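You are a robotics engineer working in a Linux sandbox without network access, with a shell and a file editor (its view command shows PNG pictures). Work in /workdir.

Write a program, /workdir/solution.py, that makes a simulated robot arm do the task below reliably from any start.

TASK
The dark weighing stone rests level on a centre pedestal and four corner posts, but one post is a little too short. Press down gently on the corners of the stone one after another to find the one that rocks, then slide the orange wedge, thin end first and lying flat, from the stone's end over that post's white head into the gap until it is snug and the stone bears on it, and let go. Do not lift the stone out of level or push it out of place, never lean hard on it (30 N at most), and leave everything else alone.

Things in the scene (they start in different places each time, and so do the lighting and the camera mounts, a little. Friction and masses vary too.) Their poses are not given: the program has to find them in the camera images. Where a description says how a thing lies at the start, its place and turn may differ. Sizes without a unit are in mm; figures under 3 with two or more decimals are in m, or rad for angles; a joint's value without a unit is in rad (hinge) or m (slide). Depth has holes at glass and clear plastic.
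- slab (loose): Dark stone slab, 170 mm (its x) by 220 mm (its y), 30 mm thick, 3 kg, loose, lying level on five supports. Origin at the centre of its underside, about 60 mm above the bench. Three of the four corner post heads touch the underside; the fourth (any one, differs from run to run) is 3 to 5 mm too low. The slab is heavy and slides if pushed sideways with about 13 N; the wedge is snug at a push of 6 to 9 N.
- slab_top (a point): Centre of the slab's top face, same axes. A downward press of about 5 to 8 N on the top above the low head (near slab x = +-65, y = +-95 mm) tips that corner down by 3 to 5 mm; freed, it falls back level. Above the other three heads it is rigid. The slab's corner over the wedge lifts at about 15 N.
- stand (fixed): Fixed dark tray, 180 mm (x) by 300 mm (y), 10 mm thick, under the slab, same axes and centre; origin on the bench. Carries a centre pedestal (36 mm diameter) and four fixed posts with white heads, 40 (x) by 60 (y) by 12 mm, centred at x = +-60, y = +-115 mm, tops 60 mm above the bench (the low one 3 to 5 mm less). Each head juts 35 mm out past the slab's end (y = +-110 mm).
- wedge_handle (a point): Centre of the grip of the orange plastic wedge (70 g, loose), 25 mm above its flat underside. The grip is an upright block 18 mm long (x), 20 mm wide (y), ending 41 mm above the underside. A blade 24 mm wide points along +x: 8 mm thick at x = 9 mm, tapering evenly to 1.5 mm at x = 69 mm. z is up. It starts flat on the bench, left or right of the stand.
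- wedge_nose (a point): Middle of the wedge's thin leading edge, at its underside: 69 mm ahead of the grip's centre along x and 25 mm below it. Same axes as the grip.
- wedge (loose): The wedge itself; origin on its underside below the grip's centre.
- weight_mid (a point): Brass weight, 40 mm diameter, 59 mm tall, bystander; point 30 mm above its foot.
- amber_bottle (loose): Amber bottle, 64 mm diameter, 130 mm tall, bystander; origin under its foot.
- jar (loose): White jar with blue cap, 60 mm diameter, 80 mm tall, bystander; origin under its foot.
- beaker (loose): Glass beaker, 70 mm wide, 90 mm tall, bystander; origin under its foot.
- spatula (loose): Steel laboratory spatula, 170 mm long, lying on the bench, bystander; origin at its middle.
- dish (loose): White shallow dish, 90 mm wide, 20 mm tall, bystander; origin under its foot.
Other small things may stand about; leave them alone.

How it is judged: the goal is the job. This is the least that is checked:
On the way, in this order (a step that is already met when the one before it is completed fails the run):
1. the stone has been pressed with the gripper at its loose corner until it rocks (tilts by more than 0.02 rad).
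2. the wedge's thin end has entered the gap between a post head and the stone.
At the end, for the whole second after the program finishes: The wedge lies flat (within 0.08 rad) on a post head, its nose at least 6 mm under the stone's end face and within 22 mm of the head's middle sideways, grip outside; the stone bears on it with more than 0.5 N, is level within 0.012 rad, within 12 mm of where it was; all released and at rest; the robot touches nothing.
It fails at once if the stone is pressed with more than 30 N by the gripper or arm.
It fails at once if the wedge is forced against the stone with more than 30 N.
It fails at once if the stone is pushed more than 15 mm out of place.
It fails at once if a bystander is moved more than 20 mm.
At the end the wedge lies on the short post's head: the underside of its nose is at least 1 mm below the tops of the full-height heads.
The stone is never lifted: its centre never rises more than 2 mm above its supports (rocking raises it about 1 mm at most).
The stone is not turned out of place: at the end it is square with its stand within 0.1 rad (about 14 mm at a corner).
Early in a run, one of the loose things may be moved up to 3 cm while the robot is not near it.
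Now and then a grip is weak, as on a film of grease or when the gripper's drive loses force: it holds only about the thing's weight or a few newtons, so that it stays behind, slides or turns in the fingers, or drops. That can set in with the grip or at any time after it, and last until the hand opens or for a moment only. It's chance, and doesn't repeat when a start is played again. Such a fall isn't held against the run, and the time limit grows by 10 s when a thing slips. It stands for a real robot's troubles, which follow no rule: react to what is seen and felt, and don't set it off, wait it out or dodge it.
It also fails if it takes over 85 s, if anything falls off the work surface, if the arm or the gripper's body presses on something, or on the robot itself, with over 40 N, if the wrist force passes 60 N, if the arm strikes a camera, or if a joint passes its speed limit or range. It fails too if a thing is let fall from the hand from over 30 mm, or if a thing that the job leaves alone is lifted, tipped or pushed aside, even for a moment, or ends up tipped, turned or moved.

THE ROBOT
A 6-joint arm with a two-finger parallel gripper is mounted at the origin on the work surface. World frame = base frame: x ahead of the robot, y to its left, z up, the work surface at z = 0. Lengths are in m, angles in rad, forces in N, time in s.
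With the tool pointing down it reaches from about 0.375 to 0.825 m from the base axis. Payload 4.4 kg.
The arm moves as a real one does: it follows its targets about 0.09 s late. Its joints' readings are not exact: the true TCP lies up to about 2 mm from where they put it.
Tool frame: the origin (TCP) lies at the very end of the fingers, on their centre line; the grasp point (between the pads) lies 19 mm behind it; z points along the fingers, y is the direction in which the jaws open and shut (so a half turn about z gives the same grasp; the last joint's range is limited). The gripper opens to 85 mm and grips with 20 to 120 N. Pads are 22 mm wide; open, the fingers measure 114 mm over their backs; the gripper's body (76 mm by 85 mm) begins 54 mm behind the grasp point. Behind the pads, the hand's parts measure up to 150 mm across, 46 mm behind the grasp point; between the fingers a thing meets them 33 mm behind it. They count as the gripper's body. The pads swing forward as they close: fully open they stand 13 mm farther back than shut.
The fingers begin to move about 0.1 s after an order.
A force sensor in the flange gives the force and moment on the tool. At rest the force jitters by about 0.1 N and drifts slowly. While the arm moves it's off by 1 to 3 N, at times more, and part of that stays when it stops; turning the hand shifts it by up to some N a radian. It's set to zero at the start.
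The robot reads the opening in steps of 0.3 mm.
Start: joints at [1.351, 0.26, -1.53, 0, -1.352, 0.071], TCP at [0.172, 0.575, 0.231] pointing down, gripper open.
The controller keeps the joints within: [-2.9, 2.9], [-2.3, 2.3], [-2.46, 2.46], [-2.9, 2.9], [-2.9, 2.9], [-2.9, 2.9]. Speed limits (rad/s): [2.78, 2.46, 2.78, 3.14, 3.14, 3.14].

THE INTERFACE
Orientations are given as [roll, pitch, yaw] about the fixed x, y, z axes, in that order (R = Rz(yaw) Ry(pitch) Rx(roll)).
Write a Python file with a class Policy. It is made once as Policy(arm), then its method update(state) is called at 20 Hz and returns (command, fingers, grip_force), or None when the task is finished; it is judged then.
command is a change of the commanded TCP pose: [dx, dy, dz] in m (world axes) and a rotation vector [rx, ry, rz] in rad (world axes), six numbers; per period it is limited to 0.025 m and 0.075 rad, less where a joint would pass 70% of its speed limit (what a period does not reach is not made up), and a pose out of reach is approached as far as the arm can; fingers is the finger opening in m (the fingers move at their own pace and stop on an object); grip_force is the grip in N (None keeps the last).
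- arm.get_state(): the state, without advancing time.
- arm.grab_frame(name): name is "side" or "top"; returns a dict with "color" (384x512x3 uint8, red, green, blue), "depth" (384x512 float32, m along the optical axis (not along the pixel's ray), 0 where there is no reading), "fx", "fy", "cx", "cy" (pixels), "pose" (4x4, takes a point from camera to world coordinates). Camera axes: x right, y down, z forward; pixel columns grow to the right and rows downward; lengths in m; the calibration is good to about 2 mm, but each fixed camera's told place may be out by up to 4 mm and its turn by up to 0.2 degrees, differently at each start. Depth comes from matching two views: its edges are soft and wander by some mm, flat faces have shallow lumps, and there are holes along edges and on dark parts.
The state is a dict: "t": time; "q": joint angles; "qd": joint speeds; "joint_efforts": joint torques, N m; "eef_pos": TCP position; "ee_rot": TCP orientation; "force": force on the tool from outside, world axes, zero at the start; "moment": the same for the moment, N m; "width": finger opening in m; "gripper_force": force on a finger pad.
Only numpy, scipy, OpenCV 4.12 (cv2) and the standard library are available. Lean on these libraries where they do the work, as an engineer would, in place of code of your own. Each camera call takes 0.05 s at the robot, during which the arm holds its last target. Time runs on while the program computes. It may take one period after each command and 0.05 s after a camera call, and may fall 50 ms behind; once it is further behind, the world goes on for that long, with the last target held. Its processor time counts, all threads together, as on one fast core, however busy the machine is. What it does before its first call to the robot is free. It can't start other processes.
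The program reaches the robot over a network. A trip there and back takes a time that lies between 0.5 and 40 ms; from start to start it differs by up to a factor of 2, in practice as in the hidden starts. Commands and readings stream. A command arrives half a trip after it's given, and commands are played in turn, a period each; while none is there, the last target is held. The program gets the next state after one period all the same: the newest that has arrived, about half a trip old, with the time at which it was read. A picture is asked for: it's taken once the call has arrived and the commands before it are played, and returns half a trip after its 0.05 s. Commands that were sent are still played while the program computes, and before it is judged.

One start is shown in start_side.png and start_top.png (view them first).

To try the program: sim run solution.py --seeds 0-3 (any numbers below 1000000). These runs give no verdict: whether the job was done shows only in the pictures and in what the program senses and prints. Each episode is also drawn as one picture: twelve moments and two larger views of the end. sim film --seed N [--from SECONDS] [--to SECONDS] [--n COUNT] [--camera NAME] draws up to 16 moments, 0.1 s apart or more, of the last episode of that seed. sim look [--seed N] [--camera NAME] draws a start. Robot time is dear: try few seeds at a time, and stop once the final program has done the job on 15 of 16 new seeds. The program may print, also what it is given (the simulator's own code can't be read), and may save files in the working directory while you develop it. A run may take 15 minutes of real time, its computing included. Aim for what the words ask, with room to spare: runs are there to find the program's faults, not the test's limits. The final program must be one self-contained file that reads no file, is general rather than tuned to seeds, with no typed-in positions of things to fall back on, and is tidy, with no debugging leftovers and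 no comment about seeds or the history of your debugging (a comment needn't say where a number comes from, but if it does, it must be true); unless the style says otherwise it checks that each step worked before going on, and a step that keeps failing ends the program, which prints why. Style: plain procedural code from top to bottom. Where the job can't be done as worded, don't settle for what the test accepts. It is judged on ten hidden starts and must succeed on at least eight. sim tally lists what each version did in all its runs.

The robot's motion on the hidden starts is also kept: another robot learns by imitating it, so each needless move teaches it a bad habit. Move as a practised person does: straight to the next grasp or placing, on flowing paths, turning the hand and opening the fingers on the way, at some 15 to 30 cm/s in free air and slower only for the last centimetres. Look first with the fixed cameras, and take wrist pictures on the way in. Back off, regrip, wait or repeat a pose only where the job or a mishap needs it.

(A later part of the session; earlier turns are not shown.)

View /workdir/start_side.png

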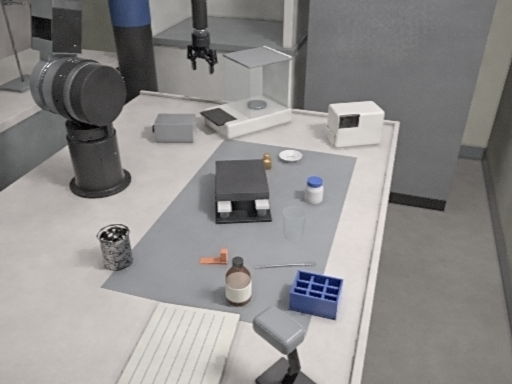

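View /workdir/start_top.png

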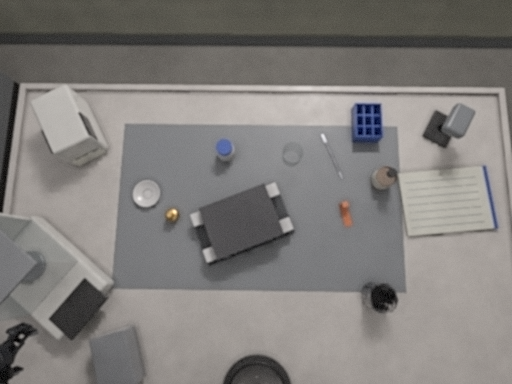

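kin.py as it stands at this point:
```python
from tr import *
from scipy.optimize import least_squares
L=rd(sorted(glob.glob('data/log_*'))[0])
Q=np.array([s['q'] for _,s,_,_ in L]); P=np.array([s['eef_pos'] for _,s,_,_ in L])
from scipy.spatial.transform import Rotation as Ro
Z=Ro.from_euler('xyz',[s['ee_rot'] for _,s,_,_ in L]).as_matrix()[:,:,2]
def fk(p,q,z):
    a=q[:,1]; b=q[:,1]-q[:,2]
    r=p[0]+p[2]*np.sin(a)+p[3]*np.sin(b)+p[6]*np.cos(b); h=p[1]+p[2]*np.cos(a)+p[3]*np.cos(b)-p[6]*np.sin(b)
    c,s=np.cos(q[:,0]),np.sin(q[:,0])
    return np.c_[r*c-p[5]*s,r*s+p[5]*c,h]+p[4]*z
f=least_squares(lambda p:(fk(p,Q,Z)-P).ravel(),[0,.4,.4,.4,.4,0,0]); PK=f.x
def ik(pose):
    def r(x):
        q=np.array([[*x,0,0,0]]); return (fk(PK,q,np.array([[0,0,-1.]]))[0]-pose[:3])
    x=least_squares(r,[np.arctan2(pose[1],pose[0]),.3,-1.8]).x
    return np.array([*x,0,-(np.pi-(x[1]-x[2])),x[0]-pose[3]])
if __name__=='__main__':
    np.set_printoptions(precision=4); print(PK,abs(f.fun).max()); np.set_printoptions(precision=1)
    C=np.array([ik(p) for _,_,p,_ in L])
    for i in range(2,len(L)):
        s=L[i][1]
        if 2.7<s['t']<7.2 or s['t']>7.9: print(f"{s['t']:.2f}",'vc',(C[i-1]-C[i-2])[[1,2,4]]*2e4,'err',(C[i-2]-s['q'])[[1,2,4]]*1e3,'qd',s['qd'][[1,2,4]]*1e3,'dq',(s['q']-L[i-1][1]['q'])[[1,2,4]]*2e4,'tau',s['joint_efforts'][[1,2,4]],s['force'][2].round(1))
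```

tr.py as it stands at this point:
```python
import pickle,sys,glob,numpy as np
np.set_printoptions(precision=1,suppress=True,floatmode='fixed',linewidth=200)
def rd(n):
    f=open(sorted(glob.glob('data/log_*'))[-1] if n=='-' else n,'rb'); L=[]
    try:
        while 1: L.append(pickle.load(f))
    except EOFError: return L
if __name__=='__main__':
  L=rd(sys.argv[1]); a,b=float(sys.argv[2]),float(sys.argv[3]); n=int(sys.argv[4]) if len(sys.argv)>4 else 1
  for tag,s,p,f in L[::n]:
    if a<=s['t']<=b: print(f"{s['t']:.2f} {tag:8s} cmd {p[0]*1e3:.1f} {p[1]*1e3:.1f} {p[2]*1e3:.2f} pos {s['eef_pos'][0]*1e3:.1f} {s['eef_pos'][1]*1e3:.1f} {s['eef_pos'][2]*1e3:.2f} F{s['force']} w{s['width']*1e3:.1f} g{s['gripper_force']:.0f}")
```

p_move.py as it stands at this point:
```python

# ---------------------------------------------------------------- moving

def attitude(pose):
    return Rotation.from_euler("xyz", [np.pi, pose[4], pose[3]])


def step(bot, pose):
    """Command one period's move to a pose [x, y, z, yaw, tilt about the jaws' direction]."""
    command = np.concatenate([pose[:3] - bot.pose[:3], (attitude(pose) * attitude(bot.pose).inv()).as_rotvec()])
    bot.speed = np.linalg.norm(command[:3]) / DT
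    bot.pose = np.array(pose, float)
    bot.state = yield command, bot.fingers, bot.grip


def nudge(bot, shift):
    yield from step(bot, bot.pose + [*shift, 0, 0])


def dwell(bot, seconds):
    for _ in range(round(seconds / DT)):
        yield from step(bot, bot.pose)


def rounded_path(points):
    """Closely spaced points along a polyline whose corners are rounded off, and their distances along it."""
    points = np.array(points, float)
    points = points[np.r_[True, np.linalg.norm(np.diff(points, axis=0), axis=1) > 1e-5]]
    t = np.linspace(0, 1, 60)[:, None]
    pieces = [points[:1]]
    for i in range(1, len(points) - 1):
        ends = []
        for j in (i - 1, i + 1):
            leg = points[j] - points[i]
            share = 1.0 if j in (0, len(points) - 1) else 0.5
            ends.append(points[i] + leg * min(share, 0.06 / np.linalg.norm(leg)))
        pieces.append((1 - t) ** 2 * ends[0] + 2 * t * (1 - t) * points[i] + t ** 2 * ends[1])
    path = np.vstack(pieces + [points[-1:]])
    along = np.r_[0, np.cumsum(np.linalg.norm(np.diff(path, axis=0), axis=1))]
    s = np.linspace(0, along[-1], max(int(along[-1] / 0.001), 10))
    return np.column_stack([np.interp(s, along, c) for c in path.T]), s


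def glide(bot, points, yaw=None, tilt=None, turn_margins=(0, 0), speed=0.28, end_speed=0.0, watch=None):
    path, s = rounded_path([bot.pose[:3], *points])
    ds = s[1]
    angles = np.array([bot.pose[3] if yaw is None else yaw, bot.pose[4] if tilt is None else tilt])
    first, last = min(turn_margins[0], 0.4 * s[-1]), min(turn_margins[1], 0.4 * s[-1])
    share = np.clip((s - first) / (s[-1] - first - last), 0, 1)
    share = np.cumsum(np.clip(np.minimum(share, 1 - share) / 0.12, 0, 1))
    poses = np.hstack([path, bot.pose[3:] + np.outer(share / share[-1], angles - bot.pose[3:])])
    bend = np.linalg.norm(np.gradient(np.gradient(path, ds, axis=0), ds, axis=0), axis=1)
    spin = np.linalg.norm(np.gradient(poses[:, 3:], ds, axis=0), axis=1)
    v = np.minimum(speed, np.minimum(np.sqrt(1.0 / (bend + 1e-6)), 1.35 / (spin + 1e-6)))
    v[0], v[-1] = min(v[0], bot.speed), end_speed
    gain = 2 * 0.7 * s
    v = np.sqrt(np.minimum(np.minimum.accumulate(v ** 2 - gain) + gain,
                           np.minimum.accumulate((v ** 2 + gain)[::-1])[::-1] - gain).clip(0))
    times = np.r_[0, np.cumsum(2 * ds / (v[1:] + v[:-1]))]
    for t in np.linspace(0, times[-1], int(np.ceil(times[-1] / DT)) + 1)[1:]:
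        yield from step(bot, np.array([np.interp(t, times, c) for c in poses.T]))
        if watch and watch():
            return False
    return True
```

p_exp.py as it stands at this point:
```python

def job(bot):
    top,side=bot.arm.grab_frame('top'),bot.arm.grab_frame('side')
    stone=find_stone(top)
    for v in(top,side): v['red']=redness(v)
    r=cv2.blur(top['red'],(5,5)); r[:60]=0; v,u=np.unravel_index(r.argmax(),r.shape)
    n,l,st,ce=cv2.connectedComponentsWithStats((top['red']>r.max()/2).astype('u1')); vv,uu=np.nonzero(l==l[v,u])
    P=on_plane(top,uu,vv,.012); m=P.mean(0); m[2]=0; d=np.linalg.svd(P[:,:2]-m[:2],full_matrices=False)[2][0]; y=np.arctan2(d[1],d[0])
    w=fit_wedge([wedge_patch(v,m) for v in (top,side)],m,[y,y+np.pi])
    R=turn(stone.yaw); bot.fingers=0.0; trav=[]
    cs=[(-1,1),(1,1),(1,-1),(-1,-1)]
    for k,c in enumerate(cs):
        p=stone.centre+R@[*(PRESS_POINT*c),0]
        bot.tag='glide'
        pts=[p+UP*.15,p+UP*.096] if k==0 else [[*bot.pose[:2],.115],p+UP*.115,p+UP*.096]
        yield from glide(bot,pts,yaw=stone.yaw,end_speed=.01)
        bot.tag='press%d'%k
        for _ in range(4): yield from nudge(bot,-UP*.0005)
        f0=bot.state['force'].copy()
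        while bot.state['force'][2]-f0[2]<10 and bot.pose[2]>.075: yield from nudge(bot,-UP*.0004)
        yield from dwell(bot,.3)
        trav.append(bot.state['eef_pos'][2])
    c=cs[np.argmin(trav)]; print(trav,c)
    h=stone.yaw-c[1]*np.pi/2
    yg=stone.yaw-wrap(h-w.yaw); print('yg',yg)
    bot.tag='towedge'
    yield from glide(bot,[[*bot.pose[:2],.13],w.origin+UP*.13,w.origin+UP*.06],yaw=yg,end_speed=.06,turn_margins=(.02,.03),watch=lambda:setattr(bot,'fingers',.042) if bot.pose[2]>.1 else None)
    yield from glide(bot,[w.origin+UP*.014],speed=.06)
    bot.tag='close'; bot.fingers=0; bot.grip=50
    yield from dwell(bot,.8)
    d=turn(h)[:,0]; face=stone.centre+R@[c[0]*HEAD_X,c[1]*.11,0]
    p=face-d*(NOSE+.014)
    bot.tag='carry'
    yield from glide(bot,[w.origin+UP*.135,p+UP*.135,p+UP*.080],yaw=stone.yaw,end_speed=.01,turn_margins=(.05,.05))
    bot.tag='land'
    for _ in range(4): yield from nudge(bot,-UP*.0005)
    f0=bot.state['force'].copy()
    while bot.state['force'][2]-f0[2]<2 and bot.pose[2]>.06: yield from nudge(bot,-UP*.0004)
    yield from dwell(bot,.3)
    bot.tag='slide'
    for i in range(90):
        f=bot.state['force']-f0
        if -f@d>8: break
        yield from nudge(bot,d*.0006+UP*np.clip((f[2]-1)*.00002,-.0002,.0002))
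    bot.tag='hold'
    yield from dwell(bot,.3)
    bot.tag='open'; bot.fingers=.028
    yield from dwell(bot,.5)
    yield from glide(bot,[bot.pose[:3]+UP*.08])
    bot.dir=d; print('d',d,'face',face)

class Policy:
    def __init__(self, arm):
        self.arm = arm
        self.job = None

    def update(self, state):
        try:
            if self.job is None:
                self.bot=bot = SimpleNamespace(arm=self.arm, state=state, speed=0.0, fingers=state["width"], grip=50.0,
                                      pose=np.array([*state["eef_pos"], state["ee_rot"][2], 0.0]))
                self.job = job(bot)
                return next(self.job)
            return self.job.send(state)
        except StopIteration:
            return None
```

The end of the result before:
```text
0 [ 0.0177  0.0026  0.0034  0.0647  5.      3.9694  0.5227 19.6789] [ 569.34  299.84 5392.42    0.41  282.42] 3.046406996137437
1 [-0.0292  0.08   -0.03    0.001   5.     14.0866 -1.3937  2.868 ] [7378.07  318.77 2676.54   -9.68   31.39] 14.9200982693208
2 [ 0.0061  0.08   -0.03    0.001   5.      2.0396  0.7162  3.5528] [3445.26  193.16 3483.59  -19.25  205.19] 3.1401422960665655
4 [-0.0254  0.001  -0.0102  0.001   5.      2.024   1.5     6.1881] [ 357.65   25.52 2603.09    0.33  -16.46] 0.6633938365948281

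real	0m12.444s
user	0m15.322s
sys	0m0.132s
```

```bash
cd /workdir; cat > idn6.py <<'E'
from kin import *
from scipy.optimize import differential_evolution
import cv2
np.set_printoptions(precision=4,floatmode='maxprec')
T=np.array([s['t'] for _,s,_,_ in L]); Q=np.array([s['q'] for _,s,_,_ in L]); V=np.array([s['qd'] for _,s,_,_ in L]);U=np.array([s['joint_efforts'] for _,s,_,_ in L])
F=np.array([s['force'][2] for _,s,_,_ in L]); F[abs(F)<3]=0
C=np.array([ik(p) for _,_,p,_ in L]); T[0]=T[1]-.05
h=.005; t=np.arange(T[0],T[-1]+1e-6,h); idx=np.round((T-T[0])/h).astype(int)
a=Q[:,1]; b=Q[:,1]-Q[:,2]
img=np.full((1200,1600,3),255,'u1')
for n,j in enumerate((0,1,2)):
    M,fr,vis={0:(21.6,20.8,18),1:(68,35.2,41),2:(20.7,26.6,31)}[j]
    ext=np.interp(t,T,F*{0:0,1:-(.376*np.sin(a)+.514*np.sin(b)),2:.514*np.sin(b)}[j])
    r=np.interp(t,np.r_[T[0],T+.05],np.r_[Q[0,j],C[:,j]]); rd=np.gradient(r,h)
    def sim(p):
        kp,kd,kf,ki,lim,beta,off,tf,emax,ff,vs=p
        q=Q[0,j]+0*kp; v=0*kp; I=0*kp; rf=q.copy(); out=[]
        for k in range(len(t)):
            out.append(q); rfd=(r[k]+off*1e-3-rf)/tf; rf=rf+rfd*h
            e=rf-q; I=np.clip(I+ki*h*np.clip(e-beta*v,-emax,emax),-lim,lim)
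            u=kp*e-kd*v+kf*rfd+I+ext[k]-vis*v+ff*np.tanh(rfd/vs)
            w=v+u/M*h; v=np.sign(w)*np.maximum(abs(w)-fr/M*h,0); q=q+v*h
        return np.array(out)[idx]
    wgt=1/(1+abs(V[:,j])/.15)
    f=differential_evolution(lambda p:np.sqrt((((sim(p).T-Q[:,j])*wgt)**2).mean(1))*1e3,[(1000,12000),(100,1200),(0,600),(0,90000),(0,100),(0,.12),(-1,1),(.005,.06),(.001,.03),(0,30),(.003,.2)],maxiter=250,popsize=20,seed=0,tol=1e-3,vectorized=True,updating='deferred',polish=False)
    print(j,f.x,f.fun)
    s=sim(f.x[:,None])[:,0]; ref=np.interp(T-.09,t,r)
    for y,c in((Q[:,j]-ref,(0,0,0)),(s-ref,(0,0,255)),(0*s,(200,200,200))):
        cv2.polylines(img,[np.c_[T*170,n*400+200-y*12000].astype('i4')],False,c,1,cv2.LINE_AA)
cv2.imwrite('a.png',img)
E
time python3 idn6.py
```

View /workdir/a.png

```text
0 [ 2539.5835   366.9785   256.726  16890.5514    26.9232     0.0336     0.7472     0.0564     0.002     27.7234     0.186 ] 0.46450150609088703
1 [ 5027.742    680.7073   464.95   36732.8136    56.6446     0.0549    -0.998      0.0481     0.0064     0.0168     0.1838] 1.5434134128064398
2 [5640.623   330.4291    0.7322 1339.6845   71.9935    0.       -0.9996    0.032     0.015     0.0222    0.0835] 0.565990784273883

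real	0m43.227s
user	0m43.678s
sys	0m0.044s
```

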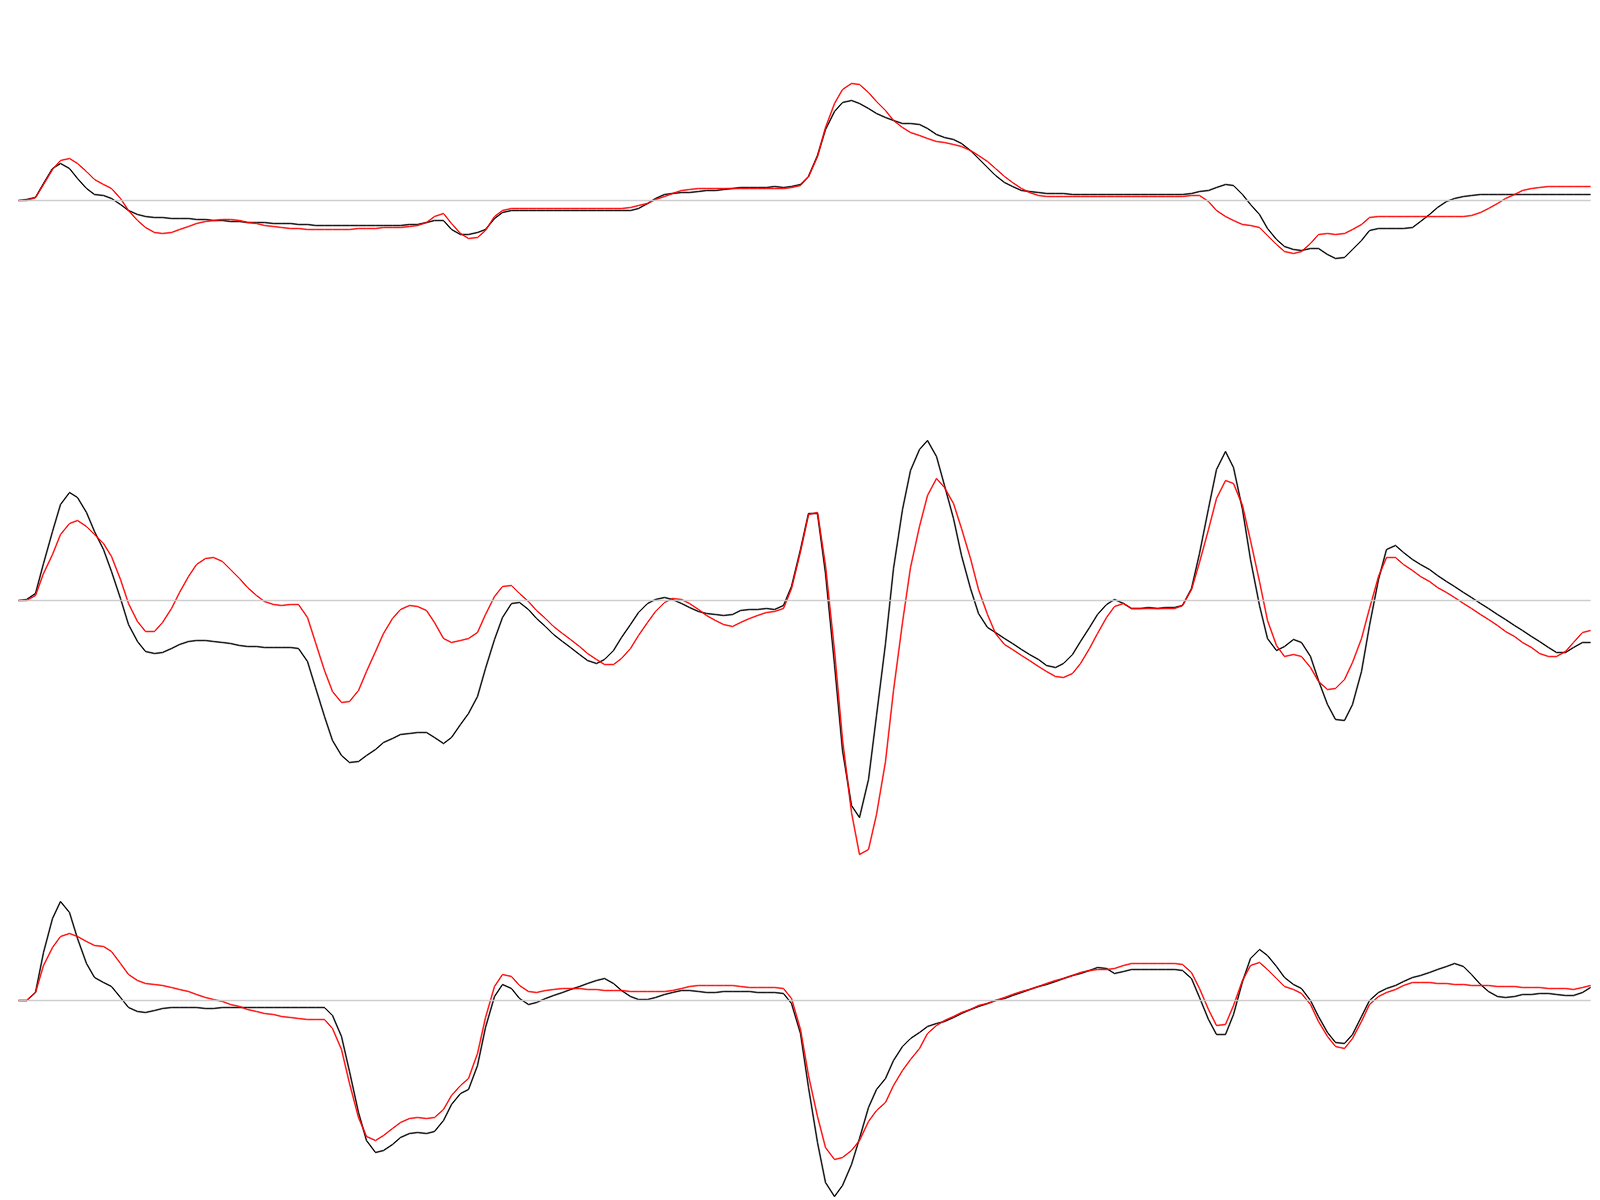

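```bash
cd /workdir; python3 - <<'E'
s=open('idn6.py').read()
s=s.replace("kp,kd,kf,ki,lim,beta,off,tf,emax,ff,vs=p","kp,kd,kf,ki,lim,beta,off,tf,i0,v0,pw,mode=p\n        GG=1/(1+(SP[np.floor(mode).astype(int)].T/v0)**pw)")
s=s.replace("I=0*kp;","I=i0*lim;")
s=s.replace("ki*h*np.clip(e-beta*v,-emax,emax)","ki*h*GG[k]*(e-beta*v)").replace("+ff*np.tanh(rfd/vs)","")
s=s.replace("    def sim(p)","    RD=np.abs([np.gradient(np.interp(t,np.r_[T[0],T+.05],np.r_[Q[0,i],C[:,i]]),h) for i in range(6)]); VV=np.abs([np.interp(t,T,V[:,i]) for i in range(6)]); SP=np.array([RD[j],RD.max(0),VV[j],VV.max(0)])\n    def sim(p)")
s=s.replace("(.001,.03),(0,30),(.003,.2)]","(-1,1),(.005,.3),(1,8),(0,3.99)]").replace("(0,100),(0,.12),(-1,1)","(0,60),(0,.12),(-1,1)").replace("maxiter=250","maxiter=400")
open('idn7.py','w').write(s)
E
time python3 idn7.py
```

View /workdir/a.png

```text
0 [ 5336.0716   315.8034     0.2383 52672.5676    32.5989     0.059      0.7292     0.0277    -0.1782     0.0363     1.4196     3.474 ] 0.2738473736549857
1 [ 6673.0608   549.8871   396.3919 31910.6413    34.0488     0.0254    -0.25       0.06       0.3907     0.28       7.9817     3.6422] 0.6393556904707964
2 [ 4779.4857   215.7216    81.5801 12695.7742    48.2164     0.0002     0.7928     0.06      -0.247      0.1687     7.9828     3.9189] 0.42968412876970286

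real	0m55.436s
user	0m52.468s
sys	0m3.508s
```

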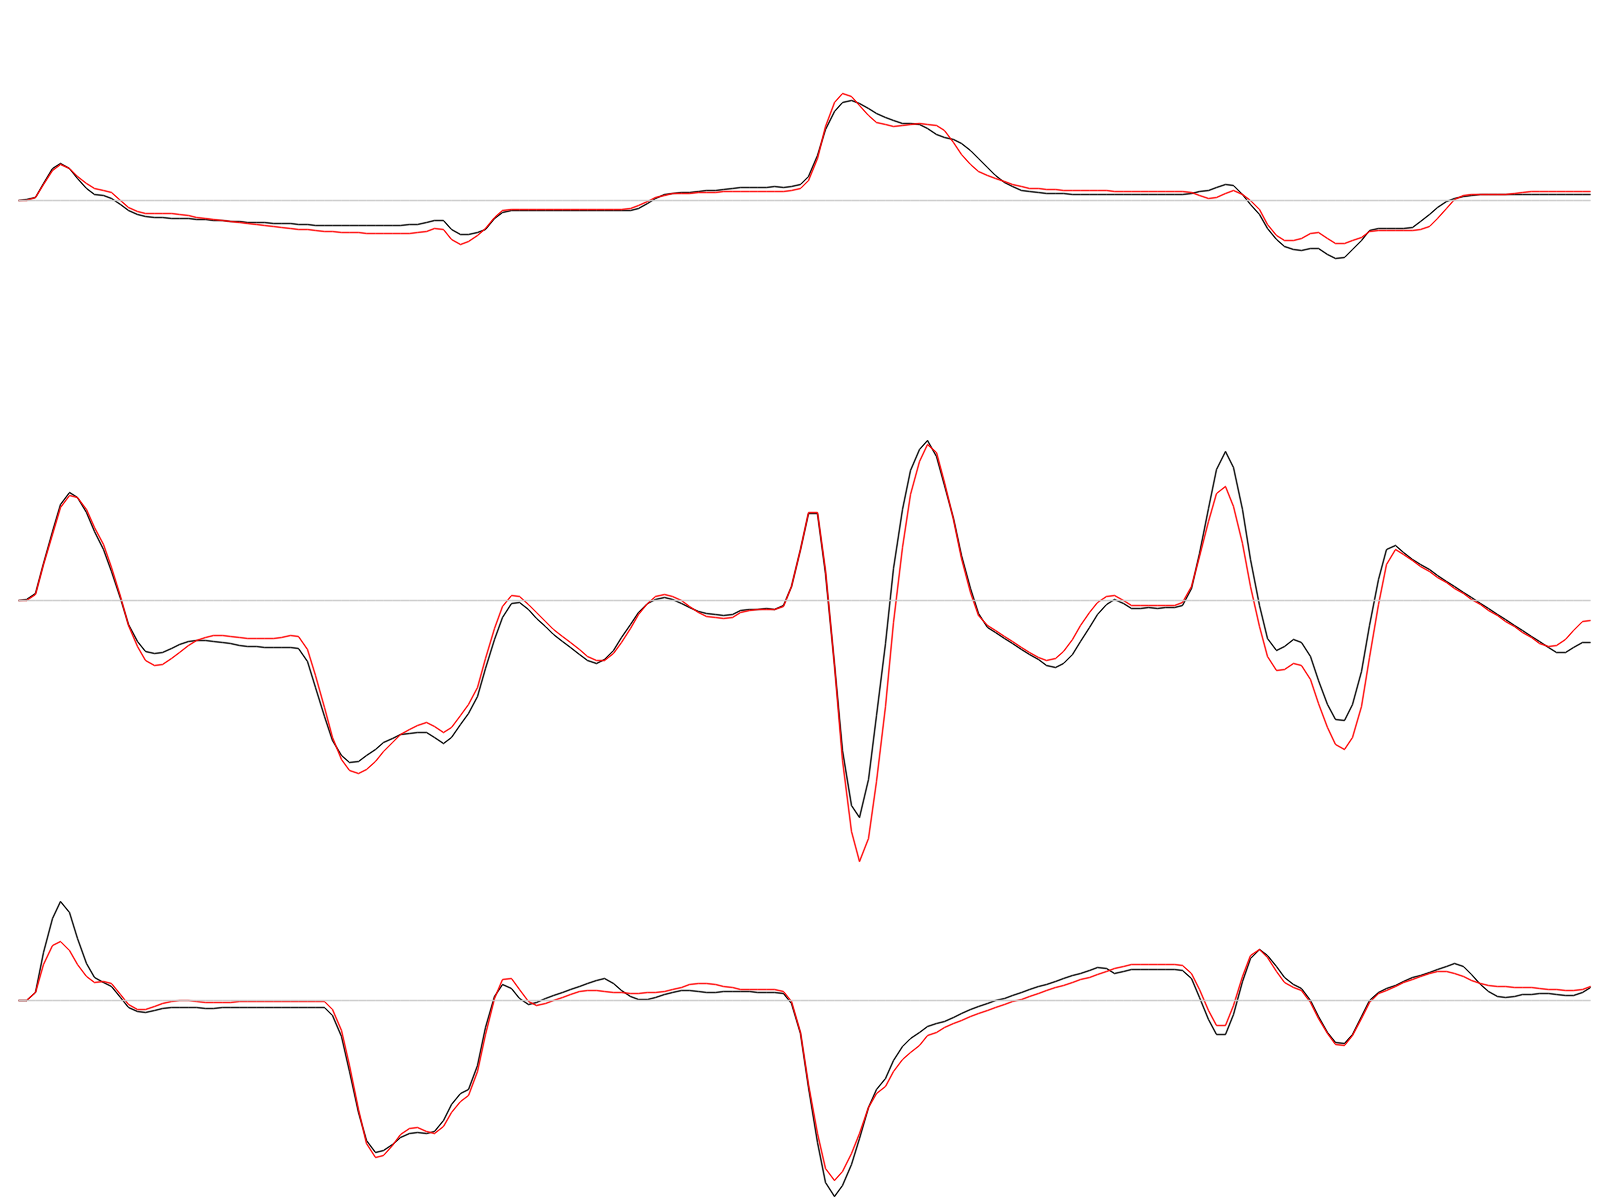

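```bash
cd /workdir; cat > off.py <<'E'
"""offline arm model (identified) for tuning approach profiles"""
import numpy as np
from scipy.spatial.transform import Rotation
D1,L2,L3,LT,OY=.3451,.3758,.5142,.3652,-.0427
def ik(p):
    r=np.sqrt(p[0]**2+p[1]**2-OY**2); q1=np.arctan2(p[1],p[0])-np.arctan2(OY,r); z=p[2]+LT-D1
    q3=-np.arccos((r*r+z*z-L2**2-L3**2)/(2*L2*L3)); q2=np.arctan2(r,z)-np.arctan2(L3*np.sin(-q3),L2+L3*np.cos(q3))
    return np.array([q1,q2,q3,q2-q3-np.pi])
def fk(q):
    b=q[1]-q[2]; c=b-q[3]; r=L2*np.sin(q[1])+L3*np.sin(b)+LT*np.sin(c); z=D1+L2*np.cos(q[1])+L3*np.cos(b)+LT*np.cos(c)
    return np.array([r*np.cos(q[0])-OY*np.sin(q[0]),r*np.sin(q[0])+OY*np.cos(q[0]),z])
def jac(q): return np.column_stack([(fk(q+d)-fk(q))/1e-6 for d in np.eye(4)*1e-6])
class Arm:
    def __init__(s,p,contact,rng,lat=0.0):
        u=lambda a:rng.uniform(1-a,1+a,4)
        s.cmd=np.array(p,float); s.q=ik(p); s.v=np.zeros(4); s.I=np.zeros(4); s.rf=s.q.copy(); s.r=s.q.copy(); s.contact=contact; s.t=0; s.log=[]
        s.M=np.array([21.6,68,20.7,.63]); s.fr=np.array([20.8,35.2,26.6,6.5]); s.vis=np.array([18,41,31,1.6])
        s.kp=np.array([5336,6673,4779,1300])*u(.05); s.kd=np.array([316,550,216,70]); s.kf=np.array([0,396,82,0]); s.ki=np.array([30000,32000,15000,6000])*u(.1)
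        s.lim=np.array([24,35,30,7.])*u(.05); s.beta=np.array([.059,.025,0,.05]); s.tf=np.array([.028,.06,.06,.03]); s.off=rng.uniform(-.5,.5,4)*1e-3; s.lat=lat; s.F=np.zeros(3); s.hist=[]; s.peak=np.zeros(3)
        s.hist=[s.state()]*60; s.yaw=0
    def state(s): return dict(t=s.t,eef_pos=fk(s.q),force=s.F+np.random.randn(3)*.25,q=np.array([*s.q[:3],0,s.q[3],0]),qd=np.array([*s.v[:3],0,s.v[3],0])+np.random.randn(6)*.002,width=.018,gripper_force=40)
    def run(s,c):
        s.cmd+=c[:3]; r1=ik(s.cmd); r0=s.r; h=.002; J=jac(s.q); p0=fk(s.q); q0=s.q.copy()
        for k in range(25):
            r=r0+(r1-r0)*(k+1)/25+s.off; rd=(r-s.rf)/s.tf; s.rf+=rd*h; e=s.rf-s.q
            if abs(s.v).max()<.2: s.I=np.clip(s.I+s.ki*h*(e-s.beta*s.v),-s.lim,s.lim)
            s.F=s.contact(p0+J@(s.q-q0),J@s.v); s.peak=np.maximum(s.peak,abs(s.F))
            w=s.v+(s.kp*e-s.kd*s.v+s.kf*rd+s.I-s.vis*s.v+J.T@s.F)/s.M*h
            s.v=np.sign(w)*np.maximum(abs(w)-s.fr/s.M*h,0); s.q=s.q+s.v*h; s.t+=h
            if k==24-int(s.lat/h): out=s.state()
        s.r=r1; s.log.append((s.t,*s.cmd,*fk(s.q),*s.F)); return out
def drive(arm,gen):
    try:
        c=next(gen)
        while 1: c=gen.send(arm.run(c[0]))
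    except StopIteration as e: return e.value
E
python3 - <<'E'
s=open('/workdir/p_move.py').read()
s=s.replace("speed=0.28, end_speed=0.0, watch=None","speed=0.28, end_speed=0.0, taper=0.0, watch=None")
s=s.replace("    v[0], v[-1] =","    if taper:\n        v = np.minimum(v, end_speed + (s[-1] - s) / taper)\n    v[0], v[-1] =").replace("2 * 0.7 * s","2 * ACC * s").replace("np.sqrt(1.0 / (bend","np.sqrt(ACC / (bend").replace("max(int(along[-1] / 0.001), 10)","max(int(along[-1] / 0.0002), 10)").replace("np.linspace(0, 1, 60)","np.linspace(0, 1, 1000)")
open('/workdir/p_move.py','w').write("ACC=0.5\n"+s)
E
cat > t1.py <<'E'
from off import *
import sys
exec(open('p_head.py').read()+open('p_move.py').read())
from multiprocessing import Pool
def trial(a):
    seed,P=a; global ACC; ACC=P['acc']
    rng=np.random.default_rng(seed); top=.09+rng.uniform(-.0015,.0015); c=np.array([rng.uniform(.47,.68),rng.uniform(-.12,.12),0]); R=turn(rng.uniform(-.4,.4))
    def con(p,v): d=top-p[2]; return np.array([0,0,max(0,1.1e5*d-600*v[2]) if d>0 else 0])
    arm=Arm([.172,.575,.231],con,rng,rng.uniform(0,.04)); bot=SimpleNamespace(state=arm.state(),pose=np.array([.172,.575,.231,0,0]),speed=0,fingers=0,grip=0)
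    res=[]
    def job():
        zs=.093
        for k,s in enumerate([(-1,1),(1,1),(1,-1),(-1,-1)]):
            p=c+R@[.07*s[0],.097*s[1],0]; t0=arm.t
            H=.09+P['H']
            pts=[p+UP*.15,p+UP*zs] if k==0 else [[*bot.pose[:2],H],p+UP*H,p+UP*zs]
            yield from glide(bot,pts,end_speed=P['v'],taper=P['tau'],speed=.28 if k==0 else .22)
            t1=arm.t
            while bot.state['force'][2]<13:
                lead=bot.state['eef_pos'][2]-bot.pose[2]
                v=P['v'] if bot.state['force'][2]<2 else P['v2']
                yield from nudge(bot,-UP*DT*v*np.clip((P['lead']-lead)/.0006,.15,1))
            zs=bot.state['eef_pos'][2]+P['z0']
            yield from nudge(bot,UP*P['kick'])
            res.append([t1-t0,arm.t-t1])
            g=bot.pose.copy()
            if k==3: yield from glide(bot,[bot.pose[:3]+UP*.03])
    drive(arm,job()); Lg=np.array(arm.log); T=np.cumsum(np.sum(res,1)); T=np.r_[0,T+.5]
    return np.c_[res,[Lg[(Lg[:,0]>T[i])&(Lg[:,0]<T[i+1]),9].max() for i in range(4)]],Lg
B=dict(acc=.5,H=.03,v=.003,v2=.002,tau=.25,lead=.0018,z0=.002,kick=.001)
if __name__=='__main__':
  np.set_printoptions(precision=1,suppress=True)
  for d in eval(sys.argv[1]):
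    r=np.array([x[0] for x in Pool(4).map(trial,[(i,{**B,**d}) for i in range(24)])])
    print(d,'glide',r[...,0].mean(0),'creep',r[...,1].mean(0),'F mean',r[...,2].mean(0),'max',r[...,2].max(0))
E
time OMP_NUM_THREADS=1 python3 t1.py "[{},dict(tau=.35),dict(tau=.18),dict(v=.002),dict(lead=.0012),dict(lead=.01),dict(H=.04),dict(acc=.35),dict(z0=.003),dict(kick=0.0001),dict(kick=.002)]"
```

```text
{} glide [3.6 1.8 2.1 1.9] creep [1.5 1.5 1.3 1. ] F mean [15.2 15.6 15.1 15.2] max [19.5 20.9 20.1 20.1]
{'tau': 0.35} glide [3.9 2.2 2.4 2.2] creep [1.5 1.7 1.4 1. ] F mean [14.4 18.1 14.3 16.1] max [15.6 22.4 17.1 22.1]
{'tau': 0.18} glide [3.4 1.6 1.9 1.6] creep [1.5 1.7 1.3 1.1] F mean [15.2 15.2 20.7 32.6] max [18.8 19.4 33.2 42.9]
{'v': 0.002} glide [3.7 1.9 2.2 2. ] creep [2.  2.3 1.7 1.5] F mean [15.1 15.3 14.2 15. ] max [18.7 18.7 15.2 16.7]
{'lead': 0.0012} glide [3.6 1.8 2.1 1.9] creep [1.8 2.8 1.8 1.1] F mean [14.5 16.1 14.5 14.7] max [17.8 20.1 20.4 18.2]
{'lead': 0.01} glide [3.6 1.8 2.1 1.9] creep [1.4 1.3 1.2 1. ] F mean [15.  15.7 15.5 15.3] max [21.6 23.8 20.1 20.1]
{'H': 0.04} glide [3.6 1.9 2.2 1.9] creep [1.5 1.3 1.2 1. ] F mean [15.2 18.6 14.5 15.6] max [19.1 25.6 16.3 21.6]
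{'acc': 0.35} glide [3.8 1.9 2.2 2. ] creep [1.5 1.9 1.2 1. ] F mean [15.4 16.1 15.  16.4] max [18.6 19.7 20.6 22.3]
{'z0': 0.003} glide [3.6 1.8 2.1 1.9] creep [1.5 2.2 1.6 1.3] F mean [15.  17.8 14.4 14.8] max [19.5 23.2 16.4 17.2]
{'kick': 0.0001} glide [3.6 1.9 2.1 1.9] creep [1.5 1.5 1.3 1. ] F mean [16.3 16.  15.6 15.9] max [22.6 21.6 22.4 19.9]
{'kick': 0.002} glide [3.6 1.8 2.1 1.8] creep [1.5 1.5 1.3 1. ] F mean [15.2 15.4 15.1 15.3] max [18.5 21.3 20.7 19.9]

real	0m24.807s
user	1m25.143s
sys	0m0.507s
```

```bash
cd /workdir; python3 - <<'E'
s=open('p_exp.py').read()
i=s.index("    for k,c in enumerate(cs):"); j=s.index("    h=stone.yaw")
s=s[:i]+'''    zs=.093
    for k,c in enumerate(cs):
        p=stone.centre+R@[*(np.array([.07,.097])*c),0]
        bot.tag='glide'
        pts=[p+UP*.15,p+UP*zs] if k==0 else [[*bot.pose[:2],.12],p+UP*.12,p+UP*zs]
        yield from glide(bot,pts,yaw=stone.yaw,end_speed=.003,taper=.27)
        bot.tag='press%d'%k
        f0=bot.state['force'].copy(); z1=None
        while True:
            f=bot.state['force'][2]-f0[2]; z=bot.state['eef_pos'][2]
            if f>2.5 and z1 is None: z1=z
            if f>14 or z1 is not None and z1-z>.0045: break
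            yield from nudge(bot,-UP*DT*(.003 if z1 is None else .0025)*np.clip((.002-(z-bot.pose[2]))/.0006,.15,1))
        zs=z1+.002
        yield from nudge(bot,UP*.0015)
        print(c,z1,z1-z,f)
        if z1-z>.0012: break
'''+s[j:]
s=s.replace("speed=.06)","speed=.06,taper=.15,end_speed=.01)")
s=s.replace("p+UP*.080],yaw=stone.yaw,end_speed=.01,","p+UP*.074],yaw=stone.yaw,end_speed=.003,taper=.27,")
s=s.replace("    for _ in range(4): yield from nudge(bot,-UP*.0005)\n","").replace("<2 and bot.pose[2]>.06: yield from nudge(bot,-UP*.0004)","<3 and bot.pose[2]>.06: yield from nudge(bot,-UP*.00015)")
s=s.replace("range(90)","range(110)").replace("d*.0006","d*.0005").replace("(f[2]-1)*.00002","(f[2]-2)*.00001")
open('p_exp.py','w').write(s)
E
cat p_head.py p_see.py p_move.py p_exp.py p_log.py > exp.py; sim run exp.py --seeds 0; python3 tr.py - 3 40 2
```

```text
seed 0: ran (18.51 s)
  peaks (forces smoothed over 0.04 s; joint_speed as a share of its limit): {'wrist_N': 23.46, 'joint_speed': 0.5}
  printed:
    /workdir/data/log_1799214350_3553.pkl
    (-1, 1) 0.08888379628331344 0.003228317239261619 15.910658512916763
    yg -0.9394514289085758
    d [-0.14660481 -0.98919514  0.        ] face [0.52521829 0.05566075 0.        ]
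seed 0 drawn, picture: /workdir/pics/film_11_0.png
1 run
3.01 glide    cmd 512.8 45.2 107.41 pos 509.7 46.8 116.10 F[ 2.8 -6.3 -0.2] w0.0 g0
3.11 glide    cmd 513.2 44.7 102.76 pos 511.6 46.0 108.03 F[ 4.6 -4.2 -0.6] w0.0 g0
3.21 glide    cmd 513.3 44.4 99.52 pos 513.9 46.0 104.62 F[ 3.6 -5.4 -0.3] w0.0 g0
3.31 glide    cmd 513.4 44.3 97.27 pos 516.2 46.0 103.67 F[ 4.1 -5.3 -0.1] w0.0 g0
3.41 glide    cmd 513.4 44.3 95.71 pos 517.5 45.9 102.77 F[ 3.4 -5.2  0.4] w0.0 g0
3.51 glide    cmd 513.4 44.3 94.63 pos 516.4 45.4 100.03 F[ 4.1 -4.5 -0.3] w0.0 g0
3.61 glide    cmd 513.4 44.3 93.88 pos 514.6 44.9 96.85 F[ 3.7 -4.7 -1.1] w0.0 g0
3.71 glide    cmd 513.4 44.3 93.36 pos 513.7 44.7 94.81 F[ 3.8 -5.2 -0.3] w0.0 g0
3.81 glide    cmd 513.4 44.3 93.00 pos 513.6 44.6 93.99 F[ 3.9 -5.0 -0.4] w0.0 g0
3.91 press0   cmd 513.4 44.3 92.70 pos 513.7 44.7 93.79 F[ 4.1 -4.8 -0.2] w0.0 g0
4.01 press0   cmd 513.4 44.3 92.40 pos 513.8 44.6 93.64 F[ 3.9 -4.7 -0.1] w0.0 g0
4.11 press0   cmd 513.4 44.3 92.10 pos 513.8 44.6 93.49 F[ 3.9 -4.8  0.0] w0.0 g0
4.21 press0   cmd 513.4 44.3 91.80 pos 513.8 44.6 93.26 F[ 4.0 -4.9  0.1] w0.0 g0
4.31 press0   cmd 513.4 44.3 91.50 pos 513.6 44.6 92.67 F[ 4.1 -4.9 -0.4] w0.0 g0
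4.41 press0   cmd 513.4 44.3 91.20 pos 513.5 44.6 92.03 F[ 3.8 -4.7 -0.1] w0.0 g0
4.51 press0   cmd 513.4 44.3 90.90 pos 513.4 44.6 91.58 F[ 4.0 -5.0 -0.2] w0.0 g0
4.61 press0   cmd 513.4 44.3 90.60 pos 513.4 44.6 91.39 F[ 3.8 -4.9 -0.0] w0.0 g0
4.71 press0   cmd 513.4 44.3 90.30 pos 513.5 44.6 91.26 F[ 3.8 -5.0  0.1] w0.0 g0
4.81 press0   cmd 513.4 44.3 90.00 pos 513.6 44.6 91.05 F[ 3.7 -5.2 -0.1] w0.0 g0
4.91 press0   cmd 513.4 44.3 89.70 pos 513.6 44.6 90.75 F[ 4.1 -5.0 -0.2] w0.0 g0
5.01 press0   cmd 513.4 44.3 89.40 pos 513.5 44.6 90.36 F[ 3.9 -5.1 -0.2] w0.0 g0
5.11 press0   cmd 513.4 44.3 89.10 pos 513.5 44.6 90.03 F[ 3.6 -5.1 -0.0] w0.0 g0
5.21 press0   cmd 513.4 44.3 88.80 pos 513.5 44.6 89.71 F[ 3.8 -5.2 -0.1] w0.0 g0
5.31 press0   cmd 513.4 44.3 88.50 pos 513.5 44.6 89.44 F[ 3.8 -5.2 -0.2] w0.0 g0
5.41 press0   cmd 513.4 44.3 88.20 pos 513.5 44.6 89.17 F[ 3.7 -4.8 -0.1] w0.0 g0
5.51 press0   cmd 513.4 44.3 87.93 pos 513.5 44.6 88.88 F[ 3.2 -5.0  2.6] w0.0 g1
5.61 press0   cmd 513.4 44.3 87.68 pos 513.5 44.6 88.70 F[ 1.6 -3.3  5.5] w0.0 g3
5.71 press0   cmd 513.4 44.3 87.43 pos 513.5 44.6 88.57 F[ 0.2 -2.8  6.6] w-0.0 g3
5.81 press0   cmd 513.4 44.3 87.18 pos 513.5 44.6 88.41 F[-1.0 -1.9  7.2] w-0.0 g4
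5.91 press0   cmd 513.4 44.3 86.93 pos 513.5 44.6 88.25 F[-1.1 -2.9  7.5] w-0.0 g4
6.01 press0   cmd 513.4 44.3 86.68 pos 513.6 44.6 88.06 F[-2.1 -2.6  8.0] w-0.0 g4
6.11 press0   cmd 513.4 44.3 86.43 pos 513.6 44.6 87.87 F[-2.3 -3.1  8.4] w-0.0 g4
6.21 press0   cmd 513.4 44.3 86.18 pos 513.7 44.6 87.68 F[-0.7 -3.7  7.2] w-0.0 g4
6.31 press0   cmd 513.4 44.3 85.94 pos 513.7 44.7 87.51 F[-3.0 -2.9  8.4] w-0.0 g4
6.41 press0   cmd 513.4 44.3 85.69 pos 513.6 44.7 86.99 F[0.1 0.1 8.5] w-0.0 g4
6.51 press0   cmd 513.4 44.3 85.44 pos 513.6 44.6 86.64 F[0.1 0.6 8.8] w-0.0 g5
6.61 press0   cmd 513.4 44.3 85.19 pos 513.6 44.6 86.47 F[-0.4  0.5  8.9] w-0.0 g5
6.71 press0   cmd 513.4 44.3 84.94 pos 513.6 44.6 86.29 F[-1.1  0.0  9.2] w-0.0 g5
6.81 press0   cmd 513.4 44.3 84.69 pos 513.6 44.6 86.09 F[-1.5 -0.9  9.4] w-0.0 g5
6.91 press0   cmd 513.4 44.3 84.44 pos 513.6 44.6 85.89 F[-1.5 -0.9  8.8] w-0.0 g4
7.01 press0   cmd 513.4 44.3 84.19 pos 513.6 44.7 85.71 F[-3.3 -0.3 13.2] w-0.0 g7
7.11 towedge  cmd 513.4 44.3 87.75 pos 513.6 44.7 85.63 F[-4.6  0.5 17.1] w-0.0 g9
7.21 towedge  cmd 513.4 45.1 95.42 pos 513.6 44.7 85.64 F[-4.6  0.3 17.2] w-0.0 g9
7.31 towedge  cmd 513.3 48.9 106.95 pos 512.4 44.4 86.55 F[ 8.0 -4.5  4.6] w-0.0 g3
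7.41 towedge  cmd 513.2 56.9 117.00 pos 506.9 43.8 91.88 F[ 3.1 -5.0 -0.7] w-0.0 g0
7.51 towedge  cmd 513.0 69.2 124.41 pos 507.2 49.3 104.91 F[ 3.0 -5.3 -0.9] w13.3 g0
7.61 towedge  cmd 512.8 87.1 128.93 pos 512.1 61.6 119.74 F[ 3.9 -5.7 -0.4] w28.3 g0
7.71 towedge  cmd 512.4 110.3 130.00 pos 513.8 78.0 128.41 F[ 3.6 -4.9  0.3] w41.6 g0
7.81 towedge  cmd 512.0 137.4 130.00 pos 513.8 99.4 132.40 F[ 4.8 -5.5 -0.4] w41.9 g0
7.91 towedge  cmd 511.6 164.8 130.00 pos 513.5 125.5 134.00 F[ 3.2 -4.2  1.8] w41.9 g0
8.01 towedge  cmd 511.2 192.1 130.00 pos 512.7 153.5 133.72 F[ 2.7 -7.9 -0.6] w41.9 g0
8.11 towedge  cmd 510.8 216.6 129.93 pos 512.0 181.1 132.89 F[ 2.9 -7.5  1.1] w41.9 g0
8.21 towedge  cmd 510.5 236.1 127.12 pos 511.5 207.2 132.19 F[ 0.8 -6.0  0.9] w41.9 g0
8.31 towedge  cmd 510.3 250.6 120.74 pos 511.6 229.2 130.78 F[ 2.8 -8.0  0.1] w41.9 g0
8.41 towedge  cmd 510.1 261.1 111.12 pos 509.9 244.8 126.35 F[ 2.7 -8.0  0.9] w41.9 g0
8.51 towedge  cmd 510.0 268.4 97.82 pos 509.4 256.3 118.16 F[ 2.1 -6.2  0.3] w41.9 g0
8.61 towedge  cmd 509.9 272.1 81.27 pos 509.6 264.6 106.50 F[ 2.2 -9.5 -0.9] w41.9 g0
8.71 towedge  cmd 509.9 272.7 68.26 pos 511.3 270.7 92.07 F[ 2.3 -9.3  1.4] w41.9 g0
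8.81 towedge  cmd 509.9 272.7 60.00 pos 513.1 273.8 76.97 F[ 3.0 -7.8 -0.8] w41.9 g0
8.91 towedge  cmd 509.9 272.7 54.25 pos 512.4 273.5 63.92 F[ 2.3 -9.0 -0.2] w41.9 g0
9.01 towedge  cmd 509.9 272.7 48.50 pos 510.5 272.3 55.43 F[ 2.2 -8.6  0.3] w41.9 g0
9.11 towedge  cmd 509.9 272.7 42.75 pos 510.6 272.4 51.28 F[ 1.7 -8.9  0.0] w41.9 g0
9.21 towedge  cmd 509.9 272.7 37.00 pos 511.5 273.5 47.75 F[ 1.7 -9.2 -0.1] w41.9 g0
9.31 towedge  cmd 509.9 272.7 31.25 pos 511.6 274.0 42.30 F[ 2.3 -8.9 -0.0] w41.9 g0
9.41 towedge  cmd 509.9 272.7 25.50 pos 510.8 273.6 35.09 F[ 1.8 -8.5  1.1] w41.9 g0
9.51 towedge  cmd 509.9 272.7 19.91 pos 509.9 273.1 27.71 F[ 2.0 -8.2 -0.3] w41.9 g0
9.61 towedge  cmd 509.9 272.7 16.41 pos 509.5 272.8 21.31 F[ 3.3 -8.8  1.0] w41.9 g0
9.71 towedge  cmd 509.9 272.7 14.57 pos 509.2 272.6 16.61 F[ 2.1 -8.6 -0.6] w41.9 g0
9.81 close    cmd 509.9 272.7 14.00 pos 509.3 272.6 14.33 F[ 2.2 -8.8 -0.1] w41.9 g0
9.91 close    cmd 509.9 272.7 14.00 pos 509.6 272.9 13.99 F[ 2.2 -8.5  0.2] w41.9 g0
10.01 close    cmd 509.9 272.7 14.00 pos 509.7 272.9 13.99 F[ 2.2 -8.7  0.3] w28.6 g0
10.11 close    cmd 509.9 272.7 14.00 pos 509.7 272.9 14.08 F[-0.7 -8.5 16.1] w16.5 g48
10.21 close    cmd 509.9 272.7 14.00 pos 509.7 272.9 14.07 F[-0.4 -8.5 15.7] w16.5 g48
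10.31 close    cmd 509.9 272.7 14.00 pos 509.7 272.9 14.08 F[-0.5 -8.7 15.7] w16.5 g48
10.41 close    cmd 509.9 272.7 14.00 pos 509.7 272.9 14.07 F[-0.6 -8.6 15.8] w16.5 g48
10.51 close    cmd 509.9 272.7 14.00 pos 509.7 272.9 14.08 F[-0.4 -8.5 15.9] w16.5 g48
10.61 carry    cmd 509.9 272.7 14.61 pos 509.7 272.9 14.08 F[-0.5 -8.6 15.7] w16.5 g48
10.71 carry    cmd 509.9 272.7 19.47 pos 509.7 272.9 14.07 F[-0.5 -8.6 15.7] w16.5 g48
10.81 carry    cmd 509.9 272.7 29.19 pos 509.9 273.0 14.40 F[ 1.8 -9.1 -0.9] w16.2 g48
10.91 carry    cmd 509.9 272.7 43.78 pos 507.4 271.5 18.79 F[ 3.3 -9.1 -2.0] w16.2 g49
11.01 carry    cmd 509.9 272.7 63.23 pos 504.8 269.8 30.59 F[ 2.4 -8.7 -1.8] w16.2 g49
11.11 carry    cmd 510.0 272.2 85.68 pos 504.1 269.4 49.91 F[ 2.2 -9.8 -2.4] w16.2 g49
11.21 carry    cmd 510.8 268.2 103.64 pos 505.6 270.3 74.48 F[ 1.4 -6.5 -2.1] w16.2 g49
11.31 carry    cmd 512.3 260.8 116.81 pos 507.7 271.4 97.95 F[ 2.4 -8.8  0.4] w16.2 g49
11.41 carry    cmd 514.5 250.2 126.30 pos 509.4 267.7 114.86 F[ 3.7 -8.6 -2.0] w16.2 g49
11.51 carry    cmd 517.5 235.5 132.49 pos 511.4 258.5 125.42 F[ 3.1 -6.9 -2.3] w16.2 g49
11.61 carry    cmd 521.5 215.8 134.98 pos 515.9 246.3 133.66 F[ 2.1 -7.1 -0.6] w16.2 g49
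11.71 carry    cmd 526.2 192.6 134.93 pos 522.7 230.2 139.88 F[ 3.2 -6.3  0.4] w16.2 g49
11.81 carry    cmd 530.1 173.4 132.05 pos 527.6 207.8 141.09 F[ 3.0 -6.5  0.3] w16.2 g49
11.91 carry    cmd 533.0 159.1 125.55 pos 530.1 184.6 139.18 F[ 5.4 -6.1  0.6] w16.2 g49
12.01 carry    cmd 535.1 148.8 115.74 pos 532.7 167.3 135.08 F[ 3.8 -6.3 -1.6] w16.2 g49
12.11 carry    cmd 536.4 142.4 103.95 pos 536.8 156.2 129.63 F[ 4.1 -5.5 -0.0] w16.2 g49
12.21 carry    cmd 537.0 139.7 94.79 pos 539.6 148.5 118.99 F[ 4.4 -6.1  0.7] w16.2 g49
12.31 carry    cmd 537.2 138.6 88.24 pos 538.2 143.0 103.60 F[ 4.4 -5.3 -0.7] w16.2 g49
12.41 carry    cmd 537.3 138.1 83.65 pos 535.7 139.9 90.01 F[ 2.9 -4.3 -1.7] w16.2 g49
12.51 carry    cmd 537.4 137.9 80.45 pos 535.1 138.8 82.34 F[ 3.8 -4.0 -1.5] w16.2 g49
12.61 carry    cmd 537.4 137.8 78.23 pos 536.2 138.6 79.93 F[ 3.8 -4.4 -0.7] w16.2 g49
12.71 carry    cmd 537.4 137.8 76.69 pos 537.4 138.7 79.45 F[ 3.9 -5.1 -0.5] w16.2 g49
12.81 carry    cmd 537.4 137.8 75.62 pos 538.0 138.6 78.97 F[ 4.1 -4.4 -0.6] w16.2 g49
12.91 carry    cmd 537.4 137.8 74.88 pos 538.2 138.5 78.21 F[ 4.0 -5.0 -0.7] w16.2 g49
13.01 carry    cmd 537.4 137.8 74.36 pos 538.0 138.4 76.85 F[ 4.3 -5.4 -0.5] w16.2 g49
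13.11 carry    cmd 537.4 137.8 74.00 pos 537.6 138.2 75.42 F[ 4.1 -4.6 -0.7] w16.2 g49
13.21 land     cmd 537.4 137.8 73.70 pos 537.4 138.1 74.47 F[ 4.1 -5.0 -0.5] w16.2 g49
13.31 land     cmd 537.4 137.8 73.40 pos 537.4 138.1 74.13 F[ 4.0 -5.1 -0.7] w16.2 g49
13.41 land     cmd 537.4 137.8 73.10 pos 537.5 138.1 74.07 F[ 3.8 -5.1 -0.6] w16.2 g49
13.51 land     cmd 537.4 137.8 72.80 pos 537.6 138.1 74.00 F[ 3.7 -4.9 -0.5] w16.2 g49
13.61 land     cmd 537.4 137.8 72.50 pos 537.7 138.2 73.92 F[ 3.8 -4.9 -0.5] w16.2 g49
13.71 land     cmd 537.4 137.8 72.20 pos 537.6 138.1 73.49 F[ 3.7 -5.1 -0.5] w16.2 g49
13.81 land     cmd 537.4 137.8 71.90 pos 537.4 138.1 72.80 F[ 3.6 -5.1 -0.5] w16.2 g49
13.91 land     cmd 537.4 137.8 71.60 pos 537.3 138.0 72.26 F[ 3.7 -4.9 -0.3] w16.2 g49
14.01 land     cmd 537.4 137.8 71.30 pos 537.3 138.0 72.00 F[ 3.6 -4.8 -0.3] w16.2 g49
14.11 land     cmd 537.4 137.8 71.00 pos 537.4 138.1 71.88 F[ 3.7 -4.7 -0.4] w16.2 g49
14.21 land     cmd 537.4 137.8 70.70 pos 537.5 138.1 71.73 F[ 3.8 -4.8 -0.2] w16.2 g49
14.31 land     cmd 537.4 137.8 70.40 pos 537.5 138.1 71.46 F[ 3.7 -4.8 -0.4] w16.2 g49
14.41 land     cmd 537.4 137.8 70.10 pos 537.5 138.1 71.11 F[ 3.8 -4.9 -0.4] w16.2 g49
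14.51 land     cmd 537.4 137.8 69.80 pos 537.5 138.1 70.75 F[ 3.8 -4.7 -0.2] w16.2 g49
14.61 land     cmd 537.4 137.8 69.50 pos 537.5 138.1 70.44 F[ 3.9 -4.6  1.0] w16.2 g49
14.71 land     cmd 537.4 137.8 69.35 pos 537.6 138.1 70.25 F[ 3.7 -4.1  2.6] w16.2 g49
14.81 land     cmd 537.4 137.8 69.35 pos 537.6 138.1 70.13 F[ 3.7 -3.4  4.0] w16.2 g49
14.91 land     cmd 537.4 137.8 69.35 pos 537.7 138.2 70.10 F[ 3.4 -3.2  4.2] w16.2 g49
15.01 slide    cmd 537.3 137.3 69.38 pos 537.7 138.2 70.10 F[ 3.3 -3.3  4.3] w16.2 g49
15.11 slide    cmd 537.2 136.3 69.43 pos 537.7 138.1 70.10 F[ 3.5 -2.9  4.0] w16.2 g49
15.21 slide    cmd 537.0 135.3 69.53 pos 537.4 137.2 69.74 F[ 4.9 -1.7  8.8] w16.2 g49
15.31 slide    cmd 536.9 134.3 69.76 pos 536.9 136.0 69.24 F[ 5.5  0.8 14.4] w16.2 g50
15.41 slide    cmd 536.7 133.3 70.07 pos 536.8 135.1 69.01 F[ 5.9  1.8 17.7] w16.2 g50
15.51 slide    cmd 536.6 132.3 70.28 pos 536.5 134.1 68.60 F[ 5.1  0.9 14.0] w16.2 g50
15.61 hold     cmd 536.5 131.8 70.44 pos 536.1 133.0 68.19 F[ 6.5  2.9 19.5] w16.2 g51
15.71 hold     cmd 536.5 131.8 70.44 pos 536.1 132.3 68.04 F[ 6.7  4.2 21.7] w16.2 g51
15.81 hold     cmd 536.5 131.8 70.44 pos 536.1 132.2 68.03 F[ 6.4  4.3 21.3] w16.2 g51
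15.91 open     cmd 536.5 131.8 70.44 pos 536.1 132.2 68.04 F[ 6.3  4.7 21.3] w16.2 g51
16.01 open     cmd 536.5 131.8 70.44 pos 536.1 132.2 68.03 F[ 6.4  4.6 21.4] w16.2 g51
16.11 open     cmd 536.5 131.8 70.44 pos 535.1 131.9 67.34 F[ 4.4 -4.4  0.1] w27.7 g0
16.21 open     cmd 536.5 131.8 70.44 pos 534.4 131.6 66.79 F[ 4.0 -5.0 -0.5] w28.0 g0
16.31 open     cmd 536.5 131.8 70.44 pos 534.6 131.7 67.47 F[ 3.9 -5.3 -0.2] w28.0 g0
16.41 open     cmd 536.5 131.8 71.06 pos 535.4 131.8 68.90 F[ 3.4 -5.2  0.0] w28.0 g0
16.51 open     cmd 536.5 131.8 76.06 pos 536.1 131.7 70.26 F[ 4.1 -4.6 -0.2] w28.0 g0
16.61 open     cmd 536.5 131.8 86.06 pos 536.6 131.8 72.37 F[ 4.8 -4.6 -0.8] w28.0 g0
16.71 open     cmd 536.5 131.8 101.06 pos 532.5 130.4 77.67 F[ 3.4 -4.1 -1.0] w28.0 g0
16.81 open     cmd 536.5 131.8 119.81 pos 530.5 129.8 89.93 F[ 3.9 -4.7 -0.5] w28.0 g0
16.91 open     cmd 536.5 131.8 134.81 pos 532.8 130.5 110.10 F[ 4.7 -5.2 -0.8] w28.0 g0
17.01 open     cmd 536.5 131.8 144.81 pos 535.7 131.5 130.76 F[ 4.4 -6.1  0.8] w28.0 g0
17.11 open     cmd 536.5 131.8 149.81 pos 537.4 132.0 145.58 F[ 3.9 -4.5  2.2] w28.0 g0
17.21 open     cmd 536.5 131.8 150.44 pos 537.9 132.2 152.35 F[ 4.1 -5.0 -0.0] w28.0 g0
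```

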